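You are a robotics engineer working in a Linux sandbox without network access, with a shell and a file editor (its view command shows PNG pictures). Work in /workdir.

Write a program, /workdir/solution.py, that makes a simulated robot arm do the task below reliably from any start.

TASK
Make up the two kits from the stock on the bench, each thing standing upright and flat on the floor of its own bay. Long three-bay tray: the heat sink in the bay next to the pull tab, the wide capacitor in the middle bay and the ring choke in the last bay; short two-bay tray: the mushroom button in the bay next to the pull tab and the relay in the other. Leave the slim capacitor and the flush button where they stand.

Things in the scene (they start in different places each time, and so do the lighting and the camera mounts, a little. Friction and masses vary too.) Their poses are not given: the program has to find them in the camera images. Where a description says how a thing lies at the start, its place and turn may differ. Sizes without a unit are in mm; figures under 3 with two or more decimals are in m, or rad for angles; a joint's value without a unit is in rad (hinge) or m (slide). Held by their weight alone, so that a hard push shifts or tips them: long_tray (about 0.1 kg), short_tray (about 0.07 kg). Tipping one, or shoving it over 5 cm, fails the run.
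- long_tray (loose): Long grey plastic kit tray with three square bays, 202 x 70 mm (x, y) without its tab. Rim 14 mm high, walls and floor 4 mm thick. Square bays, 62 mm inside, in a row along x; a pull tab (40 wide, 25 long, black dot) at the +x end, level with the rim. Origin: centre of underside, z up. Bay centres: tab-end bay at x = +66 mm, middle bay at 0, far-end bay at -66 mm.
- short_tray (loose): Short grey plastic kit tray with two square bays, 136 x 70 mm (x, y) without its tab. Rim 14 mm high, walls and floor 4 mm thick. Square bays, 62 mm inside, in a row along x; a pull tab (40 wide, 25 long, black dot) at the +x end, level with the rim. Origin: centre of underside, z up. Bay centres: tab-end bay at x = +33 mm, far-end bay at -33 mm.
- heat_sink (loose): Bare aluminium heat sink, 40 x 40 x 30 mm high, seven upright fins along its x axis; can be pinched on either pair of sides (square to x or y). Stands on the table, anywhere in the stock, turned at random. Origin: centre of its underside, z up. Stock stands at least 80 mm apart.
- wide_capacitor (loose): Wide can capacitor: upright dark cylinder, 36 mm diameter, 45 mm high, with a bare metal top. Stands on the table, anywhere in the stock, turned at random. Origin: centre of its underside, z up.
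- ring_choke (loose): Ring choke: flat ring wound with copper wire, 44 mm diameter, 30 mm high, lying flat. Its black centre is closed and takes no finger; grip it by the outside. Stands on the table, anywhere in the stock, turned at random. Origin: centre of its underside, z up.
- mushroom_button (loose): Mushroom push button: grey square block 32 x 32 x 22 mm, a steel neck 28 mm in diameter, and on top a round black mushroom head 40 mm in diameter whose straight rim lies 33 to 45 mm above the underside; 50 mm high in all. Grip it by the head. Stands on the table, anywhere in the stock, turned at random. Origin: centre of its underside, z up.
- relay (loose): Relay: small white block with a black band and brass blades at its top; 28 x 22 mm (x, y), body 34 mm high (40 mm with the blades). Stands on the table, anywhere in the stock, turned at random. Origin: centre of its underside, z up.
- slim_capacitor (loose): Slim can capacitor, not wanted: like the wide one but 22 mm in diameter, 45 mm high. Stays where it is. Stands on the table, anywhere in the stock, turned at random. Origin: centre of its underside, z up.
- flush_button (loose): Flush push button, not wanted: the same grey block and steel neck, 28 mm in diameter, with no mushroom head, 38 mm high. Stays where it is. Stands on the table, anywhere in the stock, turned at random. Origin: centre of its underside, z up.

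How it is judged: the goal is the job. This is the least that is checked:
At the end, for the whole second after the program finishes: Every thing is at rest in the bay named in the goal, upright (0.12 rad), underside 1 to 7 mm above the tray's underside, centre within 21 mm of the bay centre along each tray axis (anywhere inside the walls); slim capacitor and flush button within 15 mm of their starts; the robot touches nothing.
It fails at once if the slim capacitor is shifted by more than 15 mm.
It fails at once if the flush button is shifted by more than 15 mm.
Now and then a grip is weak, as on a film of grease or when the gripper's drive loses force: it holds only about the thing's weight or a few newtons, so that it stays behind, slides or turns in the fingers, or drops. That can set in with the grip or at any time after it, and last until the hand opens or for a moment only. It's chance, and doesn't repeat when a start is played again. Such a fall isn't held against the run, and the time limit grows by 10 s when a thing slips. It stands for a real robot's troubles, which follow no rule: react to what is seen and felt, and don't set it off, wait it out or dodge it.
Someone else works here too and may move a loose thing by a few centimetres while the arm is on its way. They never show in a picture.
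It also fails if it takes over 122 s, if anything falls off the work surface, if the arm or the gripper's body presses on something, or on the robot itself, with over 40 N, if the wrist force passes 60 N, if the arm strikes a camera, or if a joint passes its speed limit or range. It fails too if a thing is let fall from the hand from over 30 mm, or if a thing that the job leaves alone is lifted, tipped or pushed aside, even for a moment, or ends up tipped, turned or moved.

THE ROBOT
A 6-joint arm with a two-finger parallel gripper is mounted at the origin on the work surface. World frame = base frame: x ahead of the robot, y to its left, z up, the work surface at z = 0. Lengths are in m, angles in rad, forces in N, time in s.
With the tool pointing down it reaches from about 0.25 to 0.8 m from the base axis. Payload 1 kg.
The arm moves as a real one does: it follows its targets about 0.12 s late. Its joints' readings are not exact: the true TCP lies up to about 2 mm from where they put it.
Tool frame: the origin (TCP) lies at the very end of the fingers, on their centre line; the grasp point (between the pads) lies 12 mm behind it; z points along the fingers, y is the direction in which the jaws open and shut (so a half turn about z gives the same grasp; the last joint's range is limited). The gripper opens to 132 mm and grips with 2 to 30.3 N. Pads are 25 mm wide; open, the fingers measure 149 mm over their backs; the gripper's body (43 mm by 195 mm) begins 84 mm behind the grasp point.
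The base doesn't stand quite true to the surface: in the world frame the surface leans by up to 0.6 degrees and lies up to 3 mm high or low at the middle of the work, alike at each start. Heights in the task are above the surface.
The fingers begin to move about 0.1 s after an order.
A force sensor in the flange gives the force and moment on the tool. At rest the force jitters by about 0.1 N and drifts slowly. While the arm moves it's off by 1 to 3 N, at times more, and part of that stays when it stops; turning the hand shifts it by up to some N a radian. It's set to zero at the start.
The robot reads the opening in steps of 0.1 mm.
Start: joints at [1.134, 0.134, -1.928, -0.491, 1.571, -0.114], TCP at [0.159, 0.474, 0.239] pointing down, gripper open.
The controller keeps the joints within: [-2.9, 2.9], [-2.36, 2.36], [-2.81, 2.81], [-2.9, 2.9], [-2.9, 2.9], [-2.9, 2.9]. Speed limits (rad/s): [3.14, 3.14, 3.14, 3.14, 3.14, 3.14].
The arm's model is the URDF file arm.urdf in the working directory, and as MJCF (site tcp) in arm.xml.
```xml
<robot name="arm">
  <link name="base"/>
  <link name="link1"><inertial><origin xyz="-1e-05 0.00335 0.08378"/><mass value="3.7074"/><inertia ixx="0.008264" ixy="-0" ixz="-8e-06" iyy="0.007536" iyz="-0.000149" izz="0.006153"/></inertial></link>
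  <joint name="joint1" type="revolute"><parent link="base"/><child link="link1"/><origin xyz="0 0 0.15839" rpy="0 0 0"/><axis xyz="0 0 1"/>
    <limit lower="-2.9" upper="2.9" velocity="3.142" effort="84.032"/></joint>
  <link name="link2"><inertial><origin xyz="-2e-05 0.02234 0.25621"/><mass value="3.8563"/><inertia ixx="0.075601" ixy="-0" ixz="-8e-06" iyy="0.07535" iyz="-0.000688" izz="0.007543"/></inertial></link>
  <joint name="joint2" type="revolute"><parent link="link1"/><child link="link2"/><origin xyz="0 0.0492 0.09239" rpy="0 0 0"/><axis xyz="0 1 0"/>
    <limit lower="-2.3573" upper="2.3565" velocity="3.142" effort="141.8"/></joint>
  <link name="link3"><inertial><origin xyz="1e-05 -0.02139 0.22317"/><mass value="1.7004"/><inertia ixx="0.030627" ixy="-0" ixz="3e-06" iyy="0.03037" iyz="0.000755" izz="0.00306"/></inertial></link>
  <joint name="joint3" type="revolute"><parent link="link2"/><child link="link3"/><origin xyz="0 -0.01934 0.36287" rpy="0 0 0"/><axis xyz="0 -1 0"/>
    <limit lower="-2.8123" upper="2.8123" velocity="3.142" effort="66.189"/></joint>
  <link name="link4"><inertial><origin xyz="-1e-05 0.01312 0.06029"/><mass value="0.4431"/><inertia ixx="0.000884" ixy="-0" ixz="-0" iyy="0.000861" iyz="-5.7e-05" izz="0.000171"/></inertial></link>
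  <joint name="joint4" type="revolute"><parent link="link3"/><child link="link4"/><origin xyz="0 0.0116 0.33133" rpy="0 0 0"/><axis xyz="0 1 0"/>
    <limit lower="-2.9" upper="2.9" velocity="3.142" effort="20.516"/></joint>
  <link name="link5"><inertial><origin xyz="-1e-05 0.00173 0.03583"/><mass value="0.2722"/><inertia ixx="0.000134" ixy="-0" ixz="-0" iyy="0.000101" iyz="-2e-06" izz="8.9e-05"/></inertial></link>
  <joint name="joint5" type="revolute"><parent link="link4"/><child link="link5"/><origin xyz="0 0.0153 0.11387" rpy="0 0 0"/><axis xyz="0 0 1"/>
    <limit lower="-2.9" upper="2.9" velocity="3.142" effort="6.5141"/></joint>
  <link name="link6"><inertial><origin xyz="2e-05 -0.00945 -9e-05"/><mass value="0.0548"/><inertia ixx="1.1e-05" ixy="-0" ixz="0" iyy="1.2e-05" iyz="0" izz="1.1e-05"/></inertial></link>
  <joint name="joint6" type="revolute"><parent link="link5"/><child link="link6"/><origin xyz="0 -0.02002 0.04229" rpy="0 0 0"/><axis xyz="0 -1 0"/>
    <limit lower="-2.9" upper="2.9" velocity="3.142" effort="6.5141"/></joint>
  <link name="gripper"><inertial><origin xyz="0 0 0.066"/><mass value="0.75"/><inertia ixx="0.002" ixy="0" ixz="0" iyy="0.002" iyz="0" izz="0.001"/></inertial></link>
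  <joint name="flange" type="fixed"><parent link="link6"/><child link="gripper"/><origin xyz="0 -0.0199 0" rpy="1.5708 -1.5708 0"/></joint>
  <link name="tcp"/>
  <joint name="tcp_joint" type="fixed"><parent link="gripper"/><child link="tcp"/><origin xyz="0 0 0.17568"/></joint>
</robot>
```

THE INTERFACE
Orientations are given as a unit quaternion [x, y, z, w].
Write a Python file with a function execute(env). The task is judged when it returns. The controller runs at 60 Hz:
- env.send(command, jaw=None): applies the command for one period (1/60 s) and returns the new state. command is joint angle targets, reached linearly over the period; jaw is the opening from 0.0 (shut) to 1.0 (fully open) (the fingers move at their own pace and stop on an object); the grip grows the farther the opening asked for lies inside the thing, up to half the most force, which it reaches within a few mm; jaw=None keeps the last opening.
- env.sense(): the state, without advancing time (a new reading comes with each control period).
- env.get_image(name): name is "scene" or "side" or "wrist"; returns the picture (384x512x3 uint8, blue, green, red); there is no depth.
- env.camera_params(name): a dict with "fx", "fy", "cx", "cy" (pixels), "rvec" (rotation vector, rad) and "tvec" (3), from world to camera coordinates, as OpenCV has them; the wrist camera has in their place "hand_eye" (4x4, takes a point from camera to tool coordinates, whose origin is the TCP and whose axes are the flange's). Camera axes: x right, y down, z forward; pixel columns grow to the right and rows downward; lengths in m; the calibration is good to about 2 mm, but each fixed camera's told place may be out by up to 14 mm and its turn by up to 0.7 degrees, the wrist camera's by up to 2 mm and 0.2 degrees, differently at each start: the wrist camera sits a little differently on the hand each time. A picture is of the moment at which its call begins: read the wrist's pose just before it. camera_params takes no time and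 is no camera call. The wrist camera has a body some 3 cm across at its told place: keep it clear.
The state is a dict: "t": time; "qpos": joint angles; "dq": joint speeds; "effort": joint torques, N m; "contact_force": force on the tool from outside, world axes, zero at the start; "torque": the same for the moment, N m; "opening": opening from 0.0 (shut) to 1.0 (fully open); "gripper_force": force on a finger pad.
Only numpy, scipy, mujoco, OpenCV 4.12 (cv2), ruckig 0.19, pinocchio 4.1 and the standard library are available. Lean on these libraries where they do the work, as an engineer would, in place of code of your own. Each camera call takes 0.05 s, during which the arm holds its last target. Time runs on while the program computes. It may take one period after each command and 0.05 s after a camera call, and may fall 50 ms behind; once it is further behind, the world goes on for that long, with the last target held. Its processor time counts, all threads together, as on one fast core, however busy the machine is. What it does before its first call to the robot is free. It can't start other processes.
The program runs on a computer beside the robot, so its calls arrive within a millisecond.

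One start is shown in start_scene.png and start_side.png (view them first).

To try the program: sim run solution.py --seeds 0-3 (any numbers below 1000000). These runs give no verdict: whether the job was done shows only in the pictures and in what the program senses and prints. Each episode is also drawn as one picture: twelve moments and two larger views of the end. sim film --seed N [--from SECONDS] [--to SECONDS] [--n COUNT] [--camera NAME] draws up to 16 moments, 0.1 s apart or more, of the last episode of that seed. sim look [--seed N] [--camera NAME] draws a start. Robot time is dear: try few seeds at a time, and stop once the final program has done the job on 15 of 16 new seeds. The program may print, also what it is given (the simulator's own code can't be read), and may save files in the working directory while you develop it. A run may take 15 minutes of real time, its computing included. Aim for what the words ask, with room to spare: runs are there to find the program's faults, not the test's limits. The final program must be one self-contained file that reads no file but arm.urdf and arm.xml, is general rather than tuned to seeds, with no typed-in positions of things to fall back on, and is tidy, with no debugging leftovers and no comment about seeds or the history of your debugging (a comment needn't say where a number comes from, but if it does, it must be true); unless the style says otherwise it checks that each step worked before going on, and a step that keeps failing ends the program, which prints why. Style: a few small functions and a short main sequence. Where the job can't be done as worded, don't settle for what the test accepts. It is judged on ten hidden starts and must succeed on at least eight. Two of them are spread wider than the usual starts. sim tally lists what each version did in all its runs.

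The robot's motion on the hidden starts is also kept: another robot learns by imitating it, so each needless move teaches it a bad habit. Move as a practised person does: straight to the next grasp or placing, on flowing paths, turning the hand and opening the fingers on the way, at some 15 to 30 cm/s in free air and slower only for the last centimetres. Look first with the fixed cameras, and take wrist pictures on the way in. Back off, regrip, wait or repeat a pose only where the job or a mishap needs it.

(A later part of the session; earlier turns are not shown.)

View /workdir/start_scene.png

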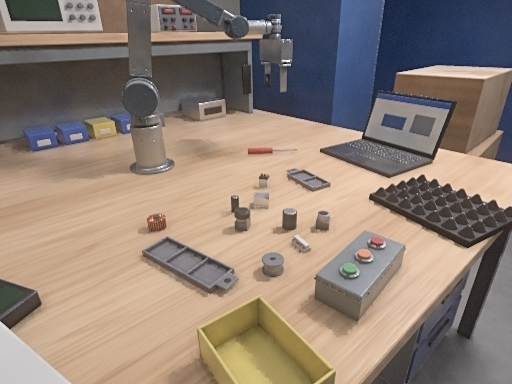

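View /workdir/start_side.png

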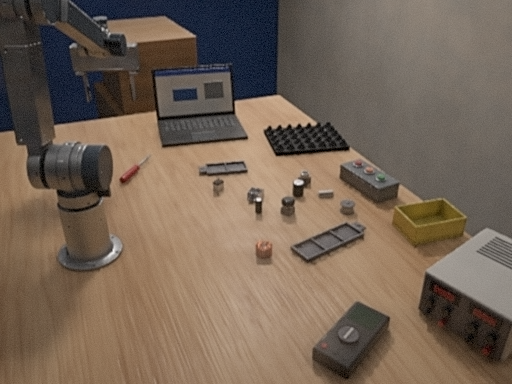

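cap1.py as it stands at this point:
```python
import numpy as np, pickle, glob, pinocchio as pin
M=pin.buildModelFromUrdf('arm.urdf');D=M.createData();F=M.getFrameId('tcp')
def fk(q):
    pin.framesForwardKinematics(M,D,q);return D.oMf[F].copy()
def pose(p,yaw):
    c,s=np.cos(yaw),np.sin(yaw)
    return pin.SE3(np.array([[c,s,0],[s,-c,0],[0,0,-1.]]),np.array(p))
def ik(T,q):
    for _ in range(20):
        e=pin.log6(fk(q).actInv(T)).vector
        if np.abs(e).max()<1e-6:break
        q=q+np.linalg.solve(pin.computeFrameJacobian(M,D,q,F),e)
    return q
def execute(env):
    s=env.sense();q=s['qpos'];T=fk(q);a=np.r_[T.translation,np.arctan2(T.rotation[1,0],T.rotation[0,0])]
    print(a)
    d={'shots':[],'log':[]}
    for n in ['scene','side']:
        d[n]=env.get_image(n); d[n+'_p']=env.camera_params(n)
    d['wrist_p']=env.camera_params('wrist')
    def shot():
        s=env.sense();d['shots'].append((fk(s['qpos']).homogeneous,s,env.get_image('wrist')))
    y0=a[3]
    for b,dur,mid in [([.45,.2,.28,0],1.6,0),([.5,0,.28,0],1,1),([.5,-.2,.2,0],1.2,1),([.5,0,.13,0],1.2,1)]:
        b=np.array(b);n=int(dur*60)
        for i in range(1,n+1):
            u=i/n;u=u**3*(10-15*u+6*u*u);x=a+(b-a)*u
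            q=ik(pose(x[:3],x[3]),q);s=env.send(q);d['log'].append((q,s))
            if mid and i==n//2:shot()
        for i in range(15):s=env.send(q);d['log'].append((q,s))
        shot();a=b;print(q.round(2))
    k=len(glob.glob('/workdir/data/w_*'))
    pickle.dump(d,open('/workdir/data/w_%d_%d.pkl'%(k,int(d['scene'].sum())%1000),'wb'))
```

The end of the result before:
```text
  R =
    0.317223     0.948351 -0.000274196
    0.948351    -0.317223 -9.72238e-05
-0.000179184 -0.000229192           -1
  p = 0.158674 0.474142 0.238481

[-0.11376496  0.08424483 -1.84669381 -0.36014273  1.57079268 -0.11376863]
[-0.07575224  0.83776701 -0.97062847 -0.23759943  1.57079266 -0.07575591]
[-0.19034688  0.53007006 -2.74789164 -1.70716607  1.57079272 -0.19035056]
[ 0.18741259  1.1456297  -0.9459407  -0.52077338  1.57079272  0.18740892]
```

```bash
cd /workdir; sim run cap1.py --seeds 0-1; cat > show.py <<'E'
import pickle,glob,cv2,numpy as np,sys
for k in sys.argv[1:]:
    d=pickle.load(open(glob.glob('data/w_%s_*'%k)[0],'rb'))
    ims=[s[2] for s in d['shots']][:7]; ims=[ims[i] for i in (0,1,2,3,4,6)]
    cv2.imwrite('v%s.png'%k,np.vstack([np.hstack(ims[:3]),np.hstack(ims[3:])]))
E
python3 show.py 0 1
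```

View /workdir/v0.png

View /workdir/v1.png

```text
seed 0: ran (7.75 s)
  peaks (forces smoothed over 0.04 s; joint_speed as a share of its limit): {'wrist_N': 1.31, 'joint_speed': 0.33}
  printed:
    [0.15837601 0.47363026 0.23759694 1.2479994 ]
    [ 0.3   0.06 -1.87 -0.36  1.57  0.3 ]
    [-0.11  0.08 -1.85 -0.36  1.57 -0.11]
    [-0.49  0.29 -1.87 -0.59  1.57 -0.49]
    [-0.11  0.34 -2.08 -0.84  1.57 -0.11]
seed 1: ran (7.75 s)
  peaks (forces smoothed over 0.04 s; joint_speed as a share of its limit): {'wrist_N': 1.31, 'joint_speed': 0.33}
  printed:
    [0.15837359 0.47362988 0.23759356 1.24799339]
    [ 0.3   0.06 -1.87 -0.36  1.57  0.3 ]
    [-0.11  0.08 -1.85 -0.36  1.57 -0.11]
    [-0.49  0.29 -1.87 -0.59  1.57 -0.49]
    [-0.11  0.34 -2.08 -0.84  1.57 -0.11]
seed 0 drawn, picture: /workdir/pics/film_18_0.png
seed 1 drawn, picture: /workdir/pics/film_18_1.png
2 run
```

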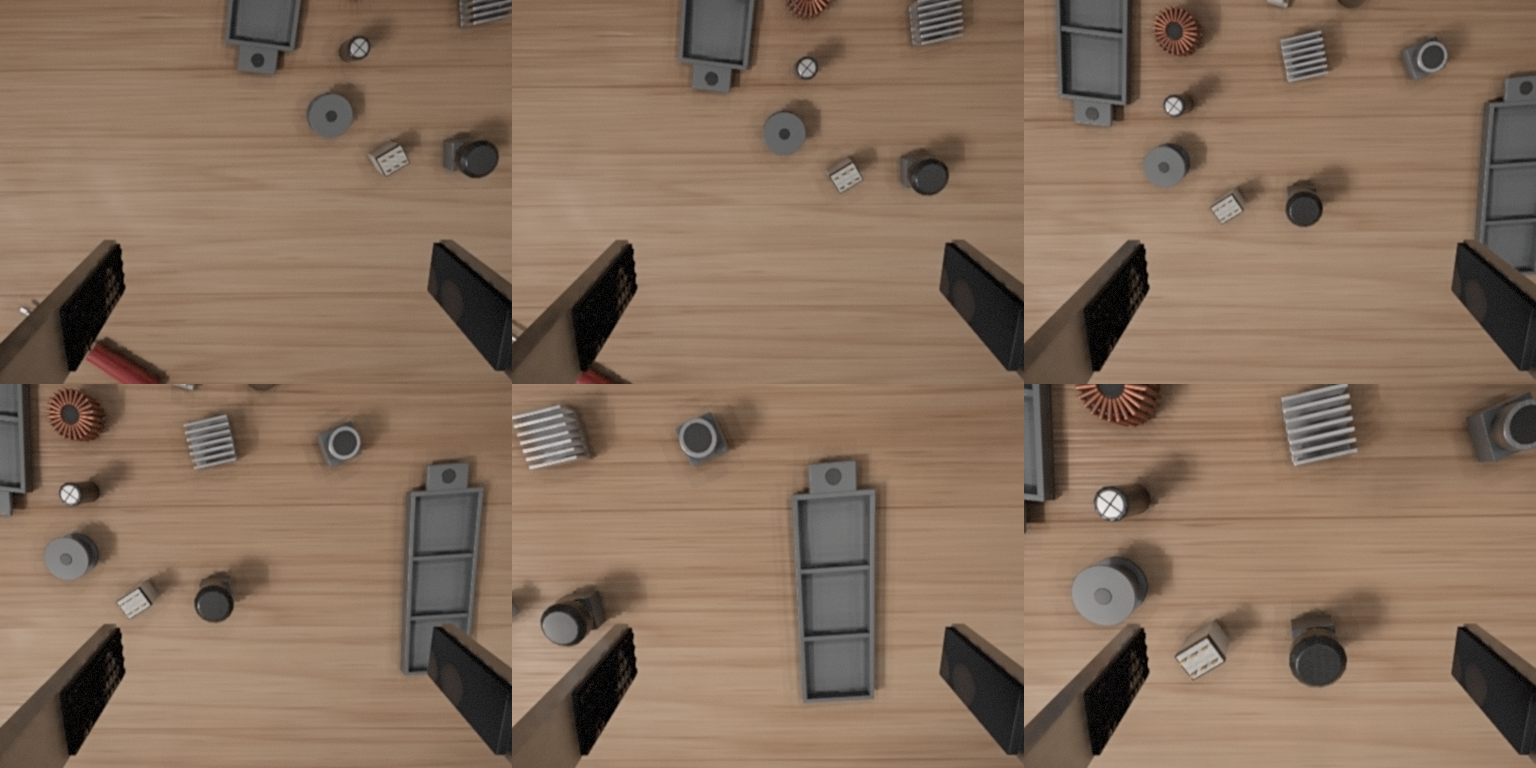

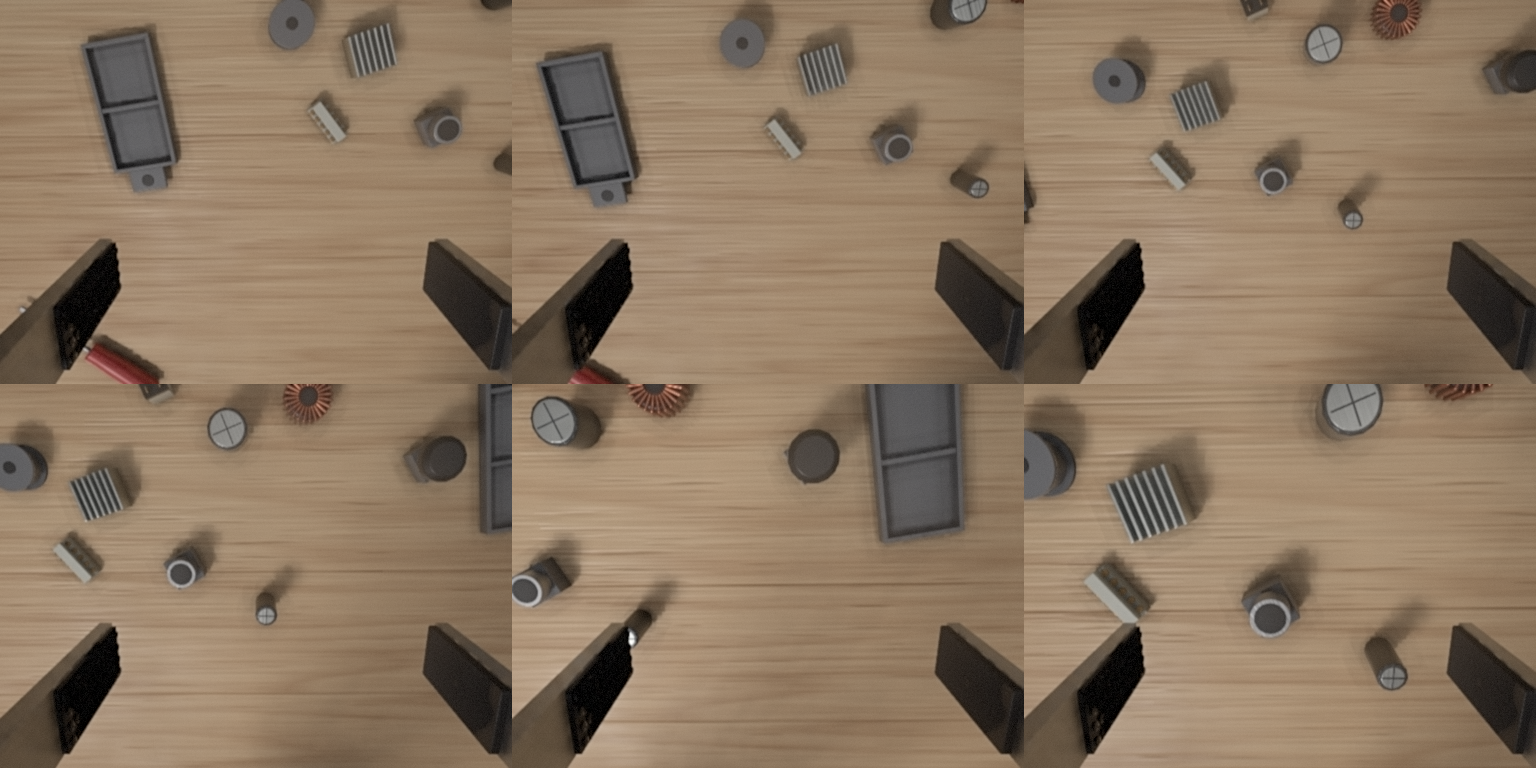

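```bash
cd /workdir; python3 - <<'E'
s=open('cap1.py').read()
s=s.replace("[([.45,.2,.28,0],1.6,0),([.5,0,.28,0],1,1),([.5,-.2,.2,0],1.2,1),([.5,0,.13,0],1.2,1)]","[([.56,.2,.24,0.4],1.3,0),([.62,0,.28,0],.7,0),([.56,-.2,.2,-.4],.8,0),([.56,-.08,.11,-1.2],.8,0),([.6,.08,.12,.5],1.,1)]")
s=s.replace("env.send(q);d['log'].append((q,s))\n            if","env.send(q,0.5);d['log'].append((q,s))\n            if").replace("range(15)","range(3)").replace(";print(q.round(2))","").replace("    print(a)\n","")
open('cap2.py','w').write(s)
E
sim run cap2.py --seeds 2-11 | grep -v drawn | tail -4; python3 - <<'E'
import pickle,glob,numpy as np
d=pickle.load(open(glob.glob('data/w_0_*')[0],'rb'))
for q,s in d['log'][:175:3]: print(round(s['t'],3),q[0].round(4),s['qpos'][0].round(4),s['dq'][0].round(3),(q-s['qpos']).round(4)[1:],s['contact_force'].round(2))
d=pickle.load(open(glob.glob('data/w_2_*')[0],'rb'))
print([round(s['opening'],3) for q,s in d['log'][:70:2]])
E
python3 - <<'E'
import pickle,glob,cv2,numpy as np
ims=[pickle.load(open(glob.glob('data/w_%s_*'%k)[0],'rb'))['shots'] for k in range(2,12)]
for j,i in enumerate((1,5)):
    cv2.imwrite('v%d.png'%j,np.vstack([np.hstack([ims[r*3+c][i][2] for c in range(3)]) for r in range(3)]))
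E
```

View /workdir/v0.png

View /workdir/v1.png

```text
  peaks (forces smoothed over 0.04 s; joint_speed as a share of its limit): {'wrist_N': 1.84, 'joint_speed': 0.75}
seed 11: ran (6.55 s)
  peaks (forces smoothed over 0.04 s; joint_speed as a share of its limit): {'wrist_N': 1.84, 'joint_speed': 0.75}
10 run
0.117 1.1342 1.1342 -0.0 [-0.0008 -0.0022 -0.0038  0.      0.    ] [ 0.23  0.03 -0.05]
0.167 1.1337 1.1342 0.001 [-0.0012 -0.0025 -0.0037 -0.      0.0003] [0.19 0.04 0.06]
0.217 1.1315 1.1342 -0.0 [-0.0025 -0.0037 -0.0034 -0.      0.0017] [-0.13  0.12 -0.14]
0.267 1.1268 1.1342 -0.0 [-0.0055 -0.0062 -0.0019 -0.      0.0046] [ 0.02 -0.14  0.13]
0.317 1.1187 1.1332 -0.045 [-0.0104 -0.0091 -0.0006 -0.      0.008 ] [-0.61  0.2   0.29]
0.367 1.1067 1.1293 -0.113 [-0.0156 -0.0122  0.0006 -0.      0.0119] [-0.94  0.98 -0.03]
0.417 1.0904 1.1217 -0.192 [-0.0205 -0.0154  0.0022 -0.      0.0165] [-1.4   0.55 -0.38]
0.467 1.0693 1.11 -0.279 [-0.0249 -0.0186  0.0046 -0.      0.0212] [-0.8   0.71 -0.36]
0.517 1.0434 1.0938 -0.366 [-0.0287 -0.0214  0.0077 -0.      0.026 ] [-0.13  0.76 -0.76]
0.567 1.0127 1.0734 -0.453 [-0.032  -0.0234  0.0102 -0.      0.0306] [-0.12  1.28 -1.61]
0.617 0.9772 1.0485 -0.544 [-0.0345 -0.0242  0.0119 -0.      0.0346] [-0.68  0.82 -0.44]
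0.667 0.9373 1.0189 -0.639 [-0.0358 -0.0235  0.0139 -0.      0.038 ] [0.02 1.08 0.41]
0.717 0.8935 0.9847 -0.729 [-0.0354 -0.0211  0.0159 -0.      0.0407] [-0.26 -0.36 -0.24]
0.767 0.8463 0.9461 -0.815 [-0.0332 -0.0172  0.0177 -0.      0.0428] [-0.97 -0.39  1.49]
0.817 0.7966 0.9034 -0.89 [-0.0292 -0.0119  0.0192 -0.      0.0444] [-0.38 -0.45  0.48]
0.867 0.7454 0.8573 -0.951 [-0.0238 -0.0056  0.0202 -0.      0.0456] [ 1.43 -1.17 -1.04]
0.917 0.6936 0.8085 -0.995 [-0.0171  0.0015  0.0209 -0.      0.0464] [ 2.01 -1.32 -1.56]
0.967 0.6425 0.758 -1.022 [-0.0097  0.0088  0.0211 -0.      0.0471] [ 1.44 -2.07 -0.64]
1.017 0.593 0.7067 -1.025 [-0.002   0.0185  0.0212 -0.      0.0476] [ 4.33 -1.39 -0.13]
1.067 0.5461 0.6557 -1.01 [0.0052 0.0283 0.0202 0.     0.0478] [ 3.06 -0.37 -0.3 ]
1.117 0.5025 0.6061 -0.973 [0.0124 0.0354 0.0191 0.     0.0476] [ 2.84 -1.49 -0.79]
1.167 0.4628 0.5587 -0.92 [0.0205 0.0396 0.0185 0.     0.0469] [ 4.61 -2.97 -0.94]
1.217 0.4275 0.5144 -0.85 [0.0263 0.0415 0.0179 0.     0.0454] [ 5.53 -2.77 -0.81]
1.267 0.3969 0.4738 -0.771 [0.0291 0.0419 0.0168 0.     0.0431] [ 4.26 -3.27 -0.16]
1.317 0.371 0.4374 -0.684 [0.0297 0.0411 0.0155 0.     0.0399] [ 3.48 -4.02 -0.72]
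1.367 0.3497 0.4055 -0.592 [0.0286 0.0388 0.014  0.     0.0359] [ 4.65 -2.26 -0.71]
1.417 0.3329 0.3782 -0.499 [0.0262 0.0353 0.0125 0.     0.0311] [ 4.59 -4.52 -0.93]
1.467 0.3204 0.3556 -0.406 [0.0231 0.0307 0.0108 0.     0.0259] [ 5.23 -4.84 -0.17]
1.517 0.3117 0.3375 -0.317 [0.0195 0.0255 0.0091 0.     0.0204] [ 5.46 -4.34 -0.13]
1.567 0.3063 0.3238 -0.232 [0.0157 0.0201 0.0073 0.     0.0149] [ 4.61 -5.22 -0.05]
1.617 0.3036 0.3142 -0.154 [0.0117 0.0145 0.0052 0.     0.0099] [ 4.95 -5.12  0.26]
1.667 0.3028 0.3082 -0.09 [0.008  0.0094 0.0035 0.     0.0058] [ 5.55 -5.26 -0.21]
1.717 0.3027 0.3051 -0.04 [0.0052 0.0058 0.0023 0.     0.003 ] [ 5.29 -4.62 -0.11]
1.767 0.3027 0.3039 -0.01 [0.0035 0.0039 0.0015 0.     0.0015] [ 4.97 -4.94 -0.55]
1.817 0.3027 0.3038 -0.0 [ 0.0026  0.0029  0.0011 -0.      0.0007] [ 4.94 -5.02 -0.48]
1.867 0.3027 0.3038 -0.001 [ 0.0021  0.0024  0.0008 -0.      0.0003] [ 4.99 -4.96 -0.18]
1.917 0.3027 0.3038 0.0 [ 0.0017  0.002   0.0006 -0.      0.0001] [ 4.99 -5.15 -0.14]
2.017 0.3027 0.3038 -0.0 [ 0.0011  0.0012  0.0004 -0.      0.    ] [ 4.83 -4.83 -0.09]
2.067 0.3016 0.3038 0.0 [ 0.0006  0.0006  0.0003 -0.     -0.0011] [ 5.11 -5.13 -0.52]
2.117 0.2971 0.3035 -0.015 [-0.0006 -0.0006  0.0001 -0.     -0.0056] [ 4.64 -4.67 -0.2 ]
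2.167 0.2877 0.3019 -0.056 [-0.0026 -0.0028 -0.     -0.     -0.0142] [ 4.4  -4.44 -0.51]
2.217 0.2725 0.2974 -0.129 [-0.0056 -0.006  -0.0002 -0.     -0.0237] [ 3.87 -4.46 -0.15]
2.267 0.2512 0.2885 -0.229 [-0.0094 -0.01   -0.0005 -0.0001 -0.035 ] [ 4.17 -3.93  0.46]
2.317 0.224 0.2742 -0.345 [-0.0127 -0.0135 -0.0007 -0.     -0.0471] [ 4.62 -3.17  0.84]
2.367 0.1917 0.2541 -0.458 [-0.0137 -0.0142 -0.0009 -0.     -0.0591] [ 4.04 -3.83 -0.61]
2.417 0.1554 0.2285 -0.564 [-0.0126 -0.0126 -0.001  -0.     -0.0696] [ 4.88 -3.97 -0.37]
2.467 0.1167 0.1978 -0.657 [-0.0097 -0.0094 -0.0011 -0.     -0.0778] [ 4.8  -3.79 -0.01]
2.567 0.0771 0.1279 -0.623 [-0.0048 -0.0044 -0.001   0.0001 -0.0519] [ 5.49 -7.08  0.44]
2.617 0.0384 0.1012 -0.494 [-0.0011 -0.0005 -0.0008 -0.     -0.0661] [ 4.9  -4.96 -0.35]
2.667 0.0022 0.0749 -0.571 [ 0.0042  0.0051 -0.0004 -0.     -0.0735] [ 4.76 -3.9  -0.34]
2.717 -0.0302 0.0441 -0.652 [ 0.0103  0.0116 -0.     -0.     -0.0736] [ 5.01 -2.79 -1.14]
2.767 -0.0578 0.0109 -0.664 [ 0.0143  0.0159  0.0005  0.     -0.0684] [ 5.8  -3.39 -1.23]
2.817 -0.0797 -0.0213 -0.615 [ 0.0154  0.0168  0.001   0.     -0.0597] [ 5.36 -5.18 -0.15]
2.867 -0.0958 -0.0499 -0.525 [ 0.0142  0.0152  0.0014  0.     -0.0489] [ 5.01 -6.31  0.38]
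2.917 -0.1063 -0.0735 -0.416 [ 0.0115  0.0123  0.0011  0.     -0.0371] [ 5.99 -5.56 -0.32]
2.967 -0.1118 -0.0915 -0.302 [ 0.0081  0.0089  0.0009  0.     -0.0257] [ 5.32 -5.4   0.67]
3.017 -0.1136 -0.1037 -0.188 [ 0.0049  0.0055  0.0006  0.     -0.0155] [ 4.55 -7.03  0.63]
3.067 -0.1138 -0.1106 -0.091 [ 0.0025  0.003   0.0003  0.     -0.0082] [ 5.27 -5.39 -0.04]
3.117 -0.1138 -0.1133 -0.025 [ 0.0013  0.0017  0.0002  0.     -0.0041] [ 5.44 -5.54 -0.41]
[1.0, 1.0, 1.0, 0.993, 0.96, 0.913, 0.859, 0.801, 0.741, 0.681, 0.621, 0.563, 0.531, 0.516, 0.507, 0.504, 0.502, 0.501, 0.501, 0.5, 0.5, 0.5, 0.5, 0.5, 0.5, 0.5, 0.5, 0.5, 0.5, 0.5, 0.5, 0.5, 0.5, 0.5, 0.5]
```

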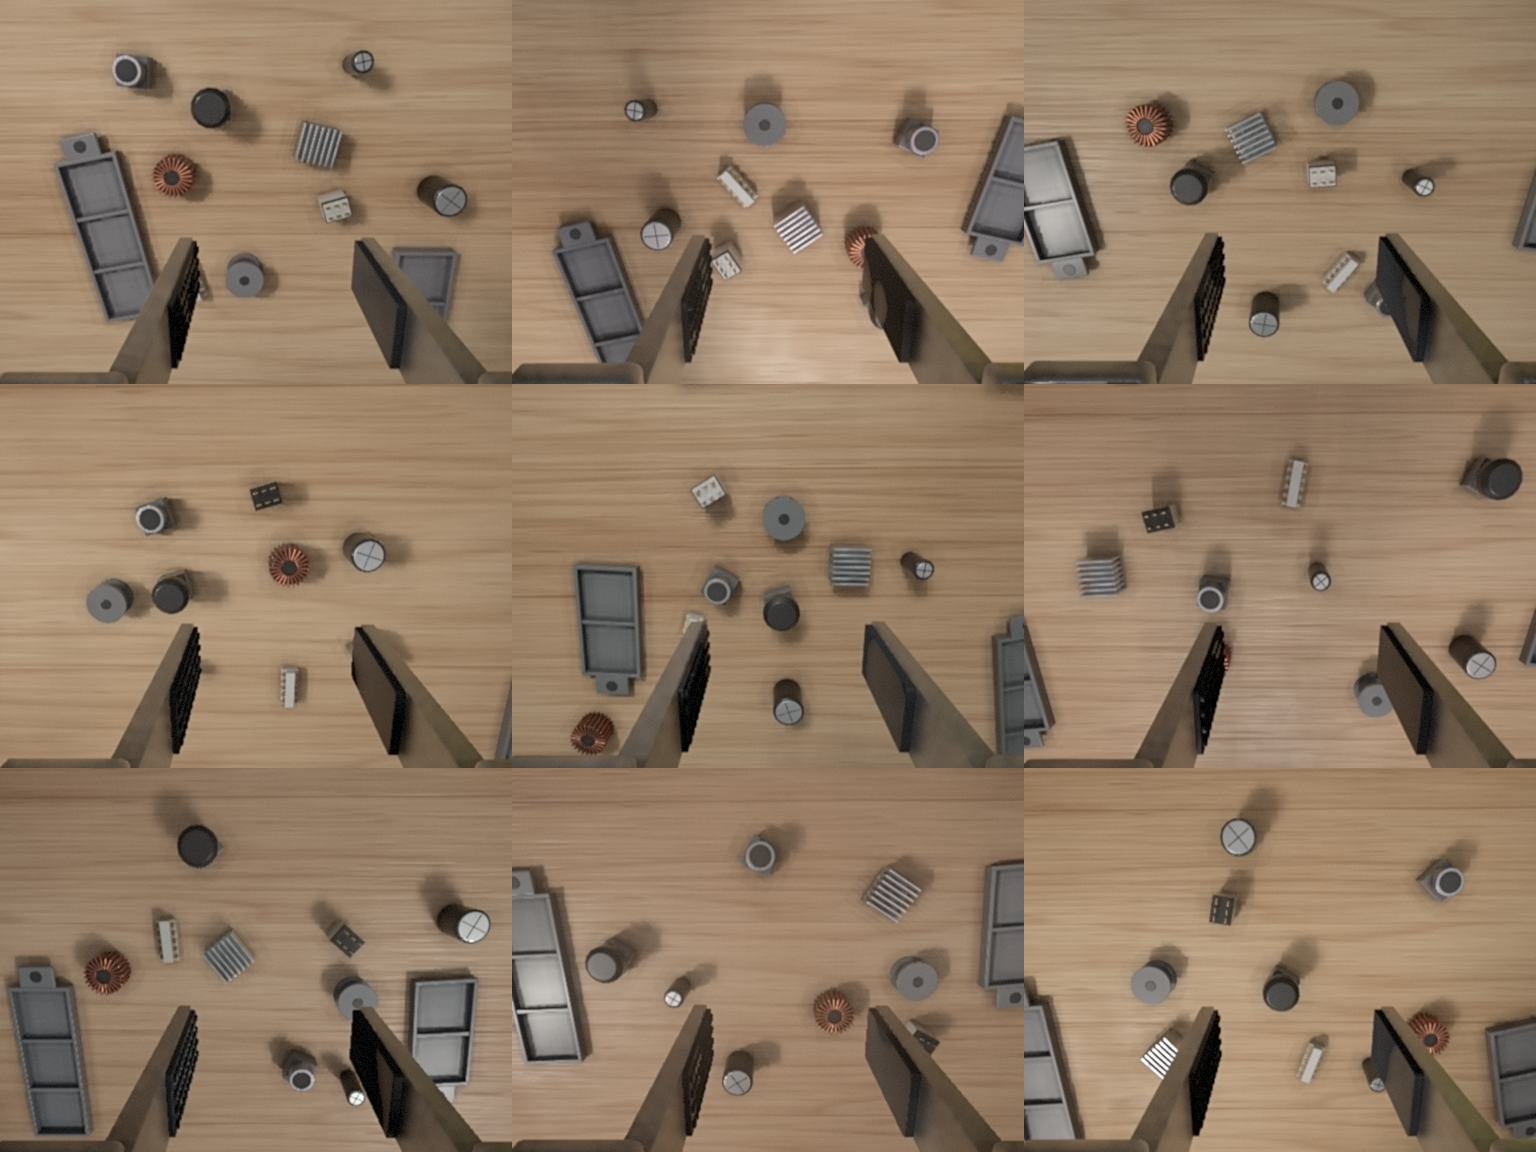

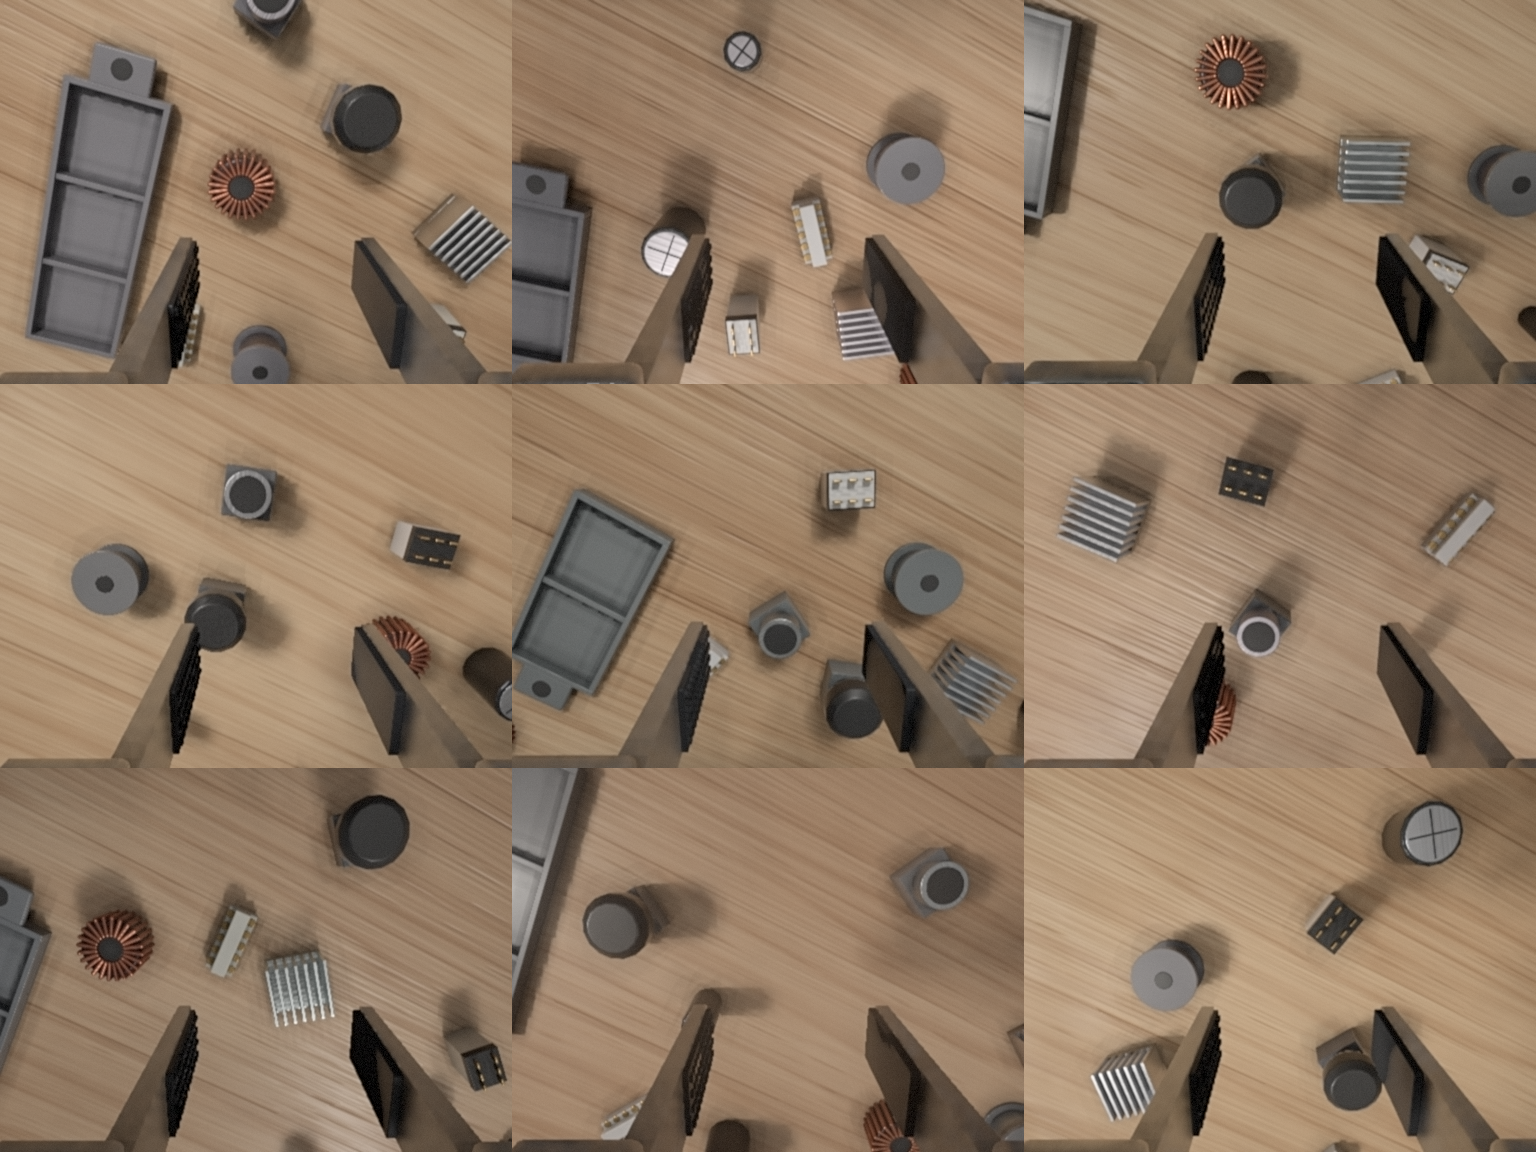

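```bash
cd /workdir; cat > dev.py <<'E'
import pickle,glob,cv2,numpy as np
def W(k): return pickle.load(open(glob.glob('data/w_%s_*'%k)[0],'rb'))
def S(k): return pickle.load(open(glob.glob('data/start_%s_*'%k)[0],'rb'))
def K(p): return np.array([[p['fx'],0,p['cx']],[0,p['fy'],p['cy']],[0,0,1]])
def Pw(d,i): return K(d['wrist_p'])@np.linalg.inv(d['shots'][i][0]@d['wrist_p']['hand_eye'])[:3]
def Pf(p): return K(p)@np.c_[cv2.Rodrigues(p['rvec'])[0],p['tvec']]
def tile(ims,n):
    ims=list(ims)+[ims[0]*0]*(-len(ims)%n)
    return np.vstack([np.hstack(ims[i:i+n]) for i in range(0,len(ims),n)])
def chroma(img):
    f=cv2.GaussianBlur(img.astype('f4'),(0,0),0.8)+4
    c=np.log(f[...,2]/f[...,0])
    return c
E
python3 - <<'E'
from dev import *
o=[]
for k,n in [(0,5),(1,4),(8,5),(9,5),(9,1),(3,1),(5,5),(7,5)]:
    c=chroma(W(k)['shots'][n][2]);m=np.median(c);print(m);o.append(cv2.applyColorMap(np.clip(c/m*128,0,255).astype('u1'),cv2.COLORMAP_JET))
for k,n in [(0,'scene'),(9,'scene'),(0,'side'),(9,'side')]:
    c=chroma(S(k)[n]);m=np.median(c[170:280,150:350]);print(m);o.append(cv2.applyColorMap(np.clip(c/m*128,0,255).astype('u1'),cv2.COLORMAP_JET))
cv2.imwrite('v0.png',tile(o,3))
o=[]
for k,n,u,v,z in [(2,5,241,187,.03),(2,5,366,118,.045),(2,5,470,243,.03),(3,5,230,50,.045),(3,5,398,171,.03),(3,5,300,232,.015),(3,5,231,335,.034),(4,5,350,170,.03),(5,5,248,111,.038),(5,5,436,167,.034),(6,5,340,104,.034),(7,5,222,97,.034),(7,5,76,135,.03),(9,5,102,158,.045),(10,5,410,66,.045),(8,5,301,225,.03),(2,1,335,208,.034),(2,1,320,145,.03),(2,1,450,200,.045),(8,1,347,173,.034),(9,1,92,197,.045),(9,1,248,88,.038),(6,1,196,106,.034),(0,4,52,240,.045)]:
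    d=W(k);P=Pw(d,n);H=np.c_[P[:,:2],P[:,2]*z+P[:,3]];c=np.linalg.solve(H,[u,v,1]);c/=c[2]
    A=np.array([[0,-.00025,c[0]+.03],[-.00025,0,c[1]+.03],[0,0,1]])
    im=cv2.warpPerspective(d['shots'][n][2],H@A,(240,240),flags=cv2.INTER_CUBIC|cv2.WARP_INVERSE_MAP)
    for t in range(0,240,20): im[-6:,t]=0;im[t,:6]=0
    o.append(im)
cv2.imwrite('v1.png',tile(o,6))
E
```

View /workdir/v0.png

View /workdir/v1.png

```text
0.38528192
0.36618823
0.36052322
0.38925922
0.3894445
0.3801199
0.38016182
0.3597887
0.2656973
0.28796434
0.4453985
0.48232356
```

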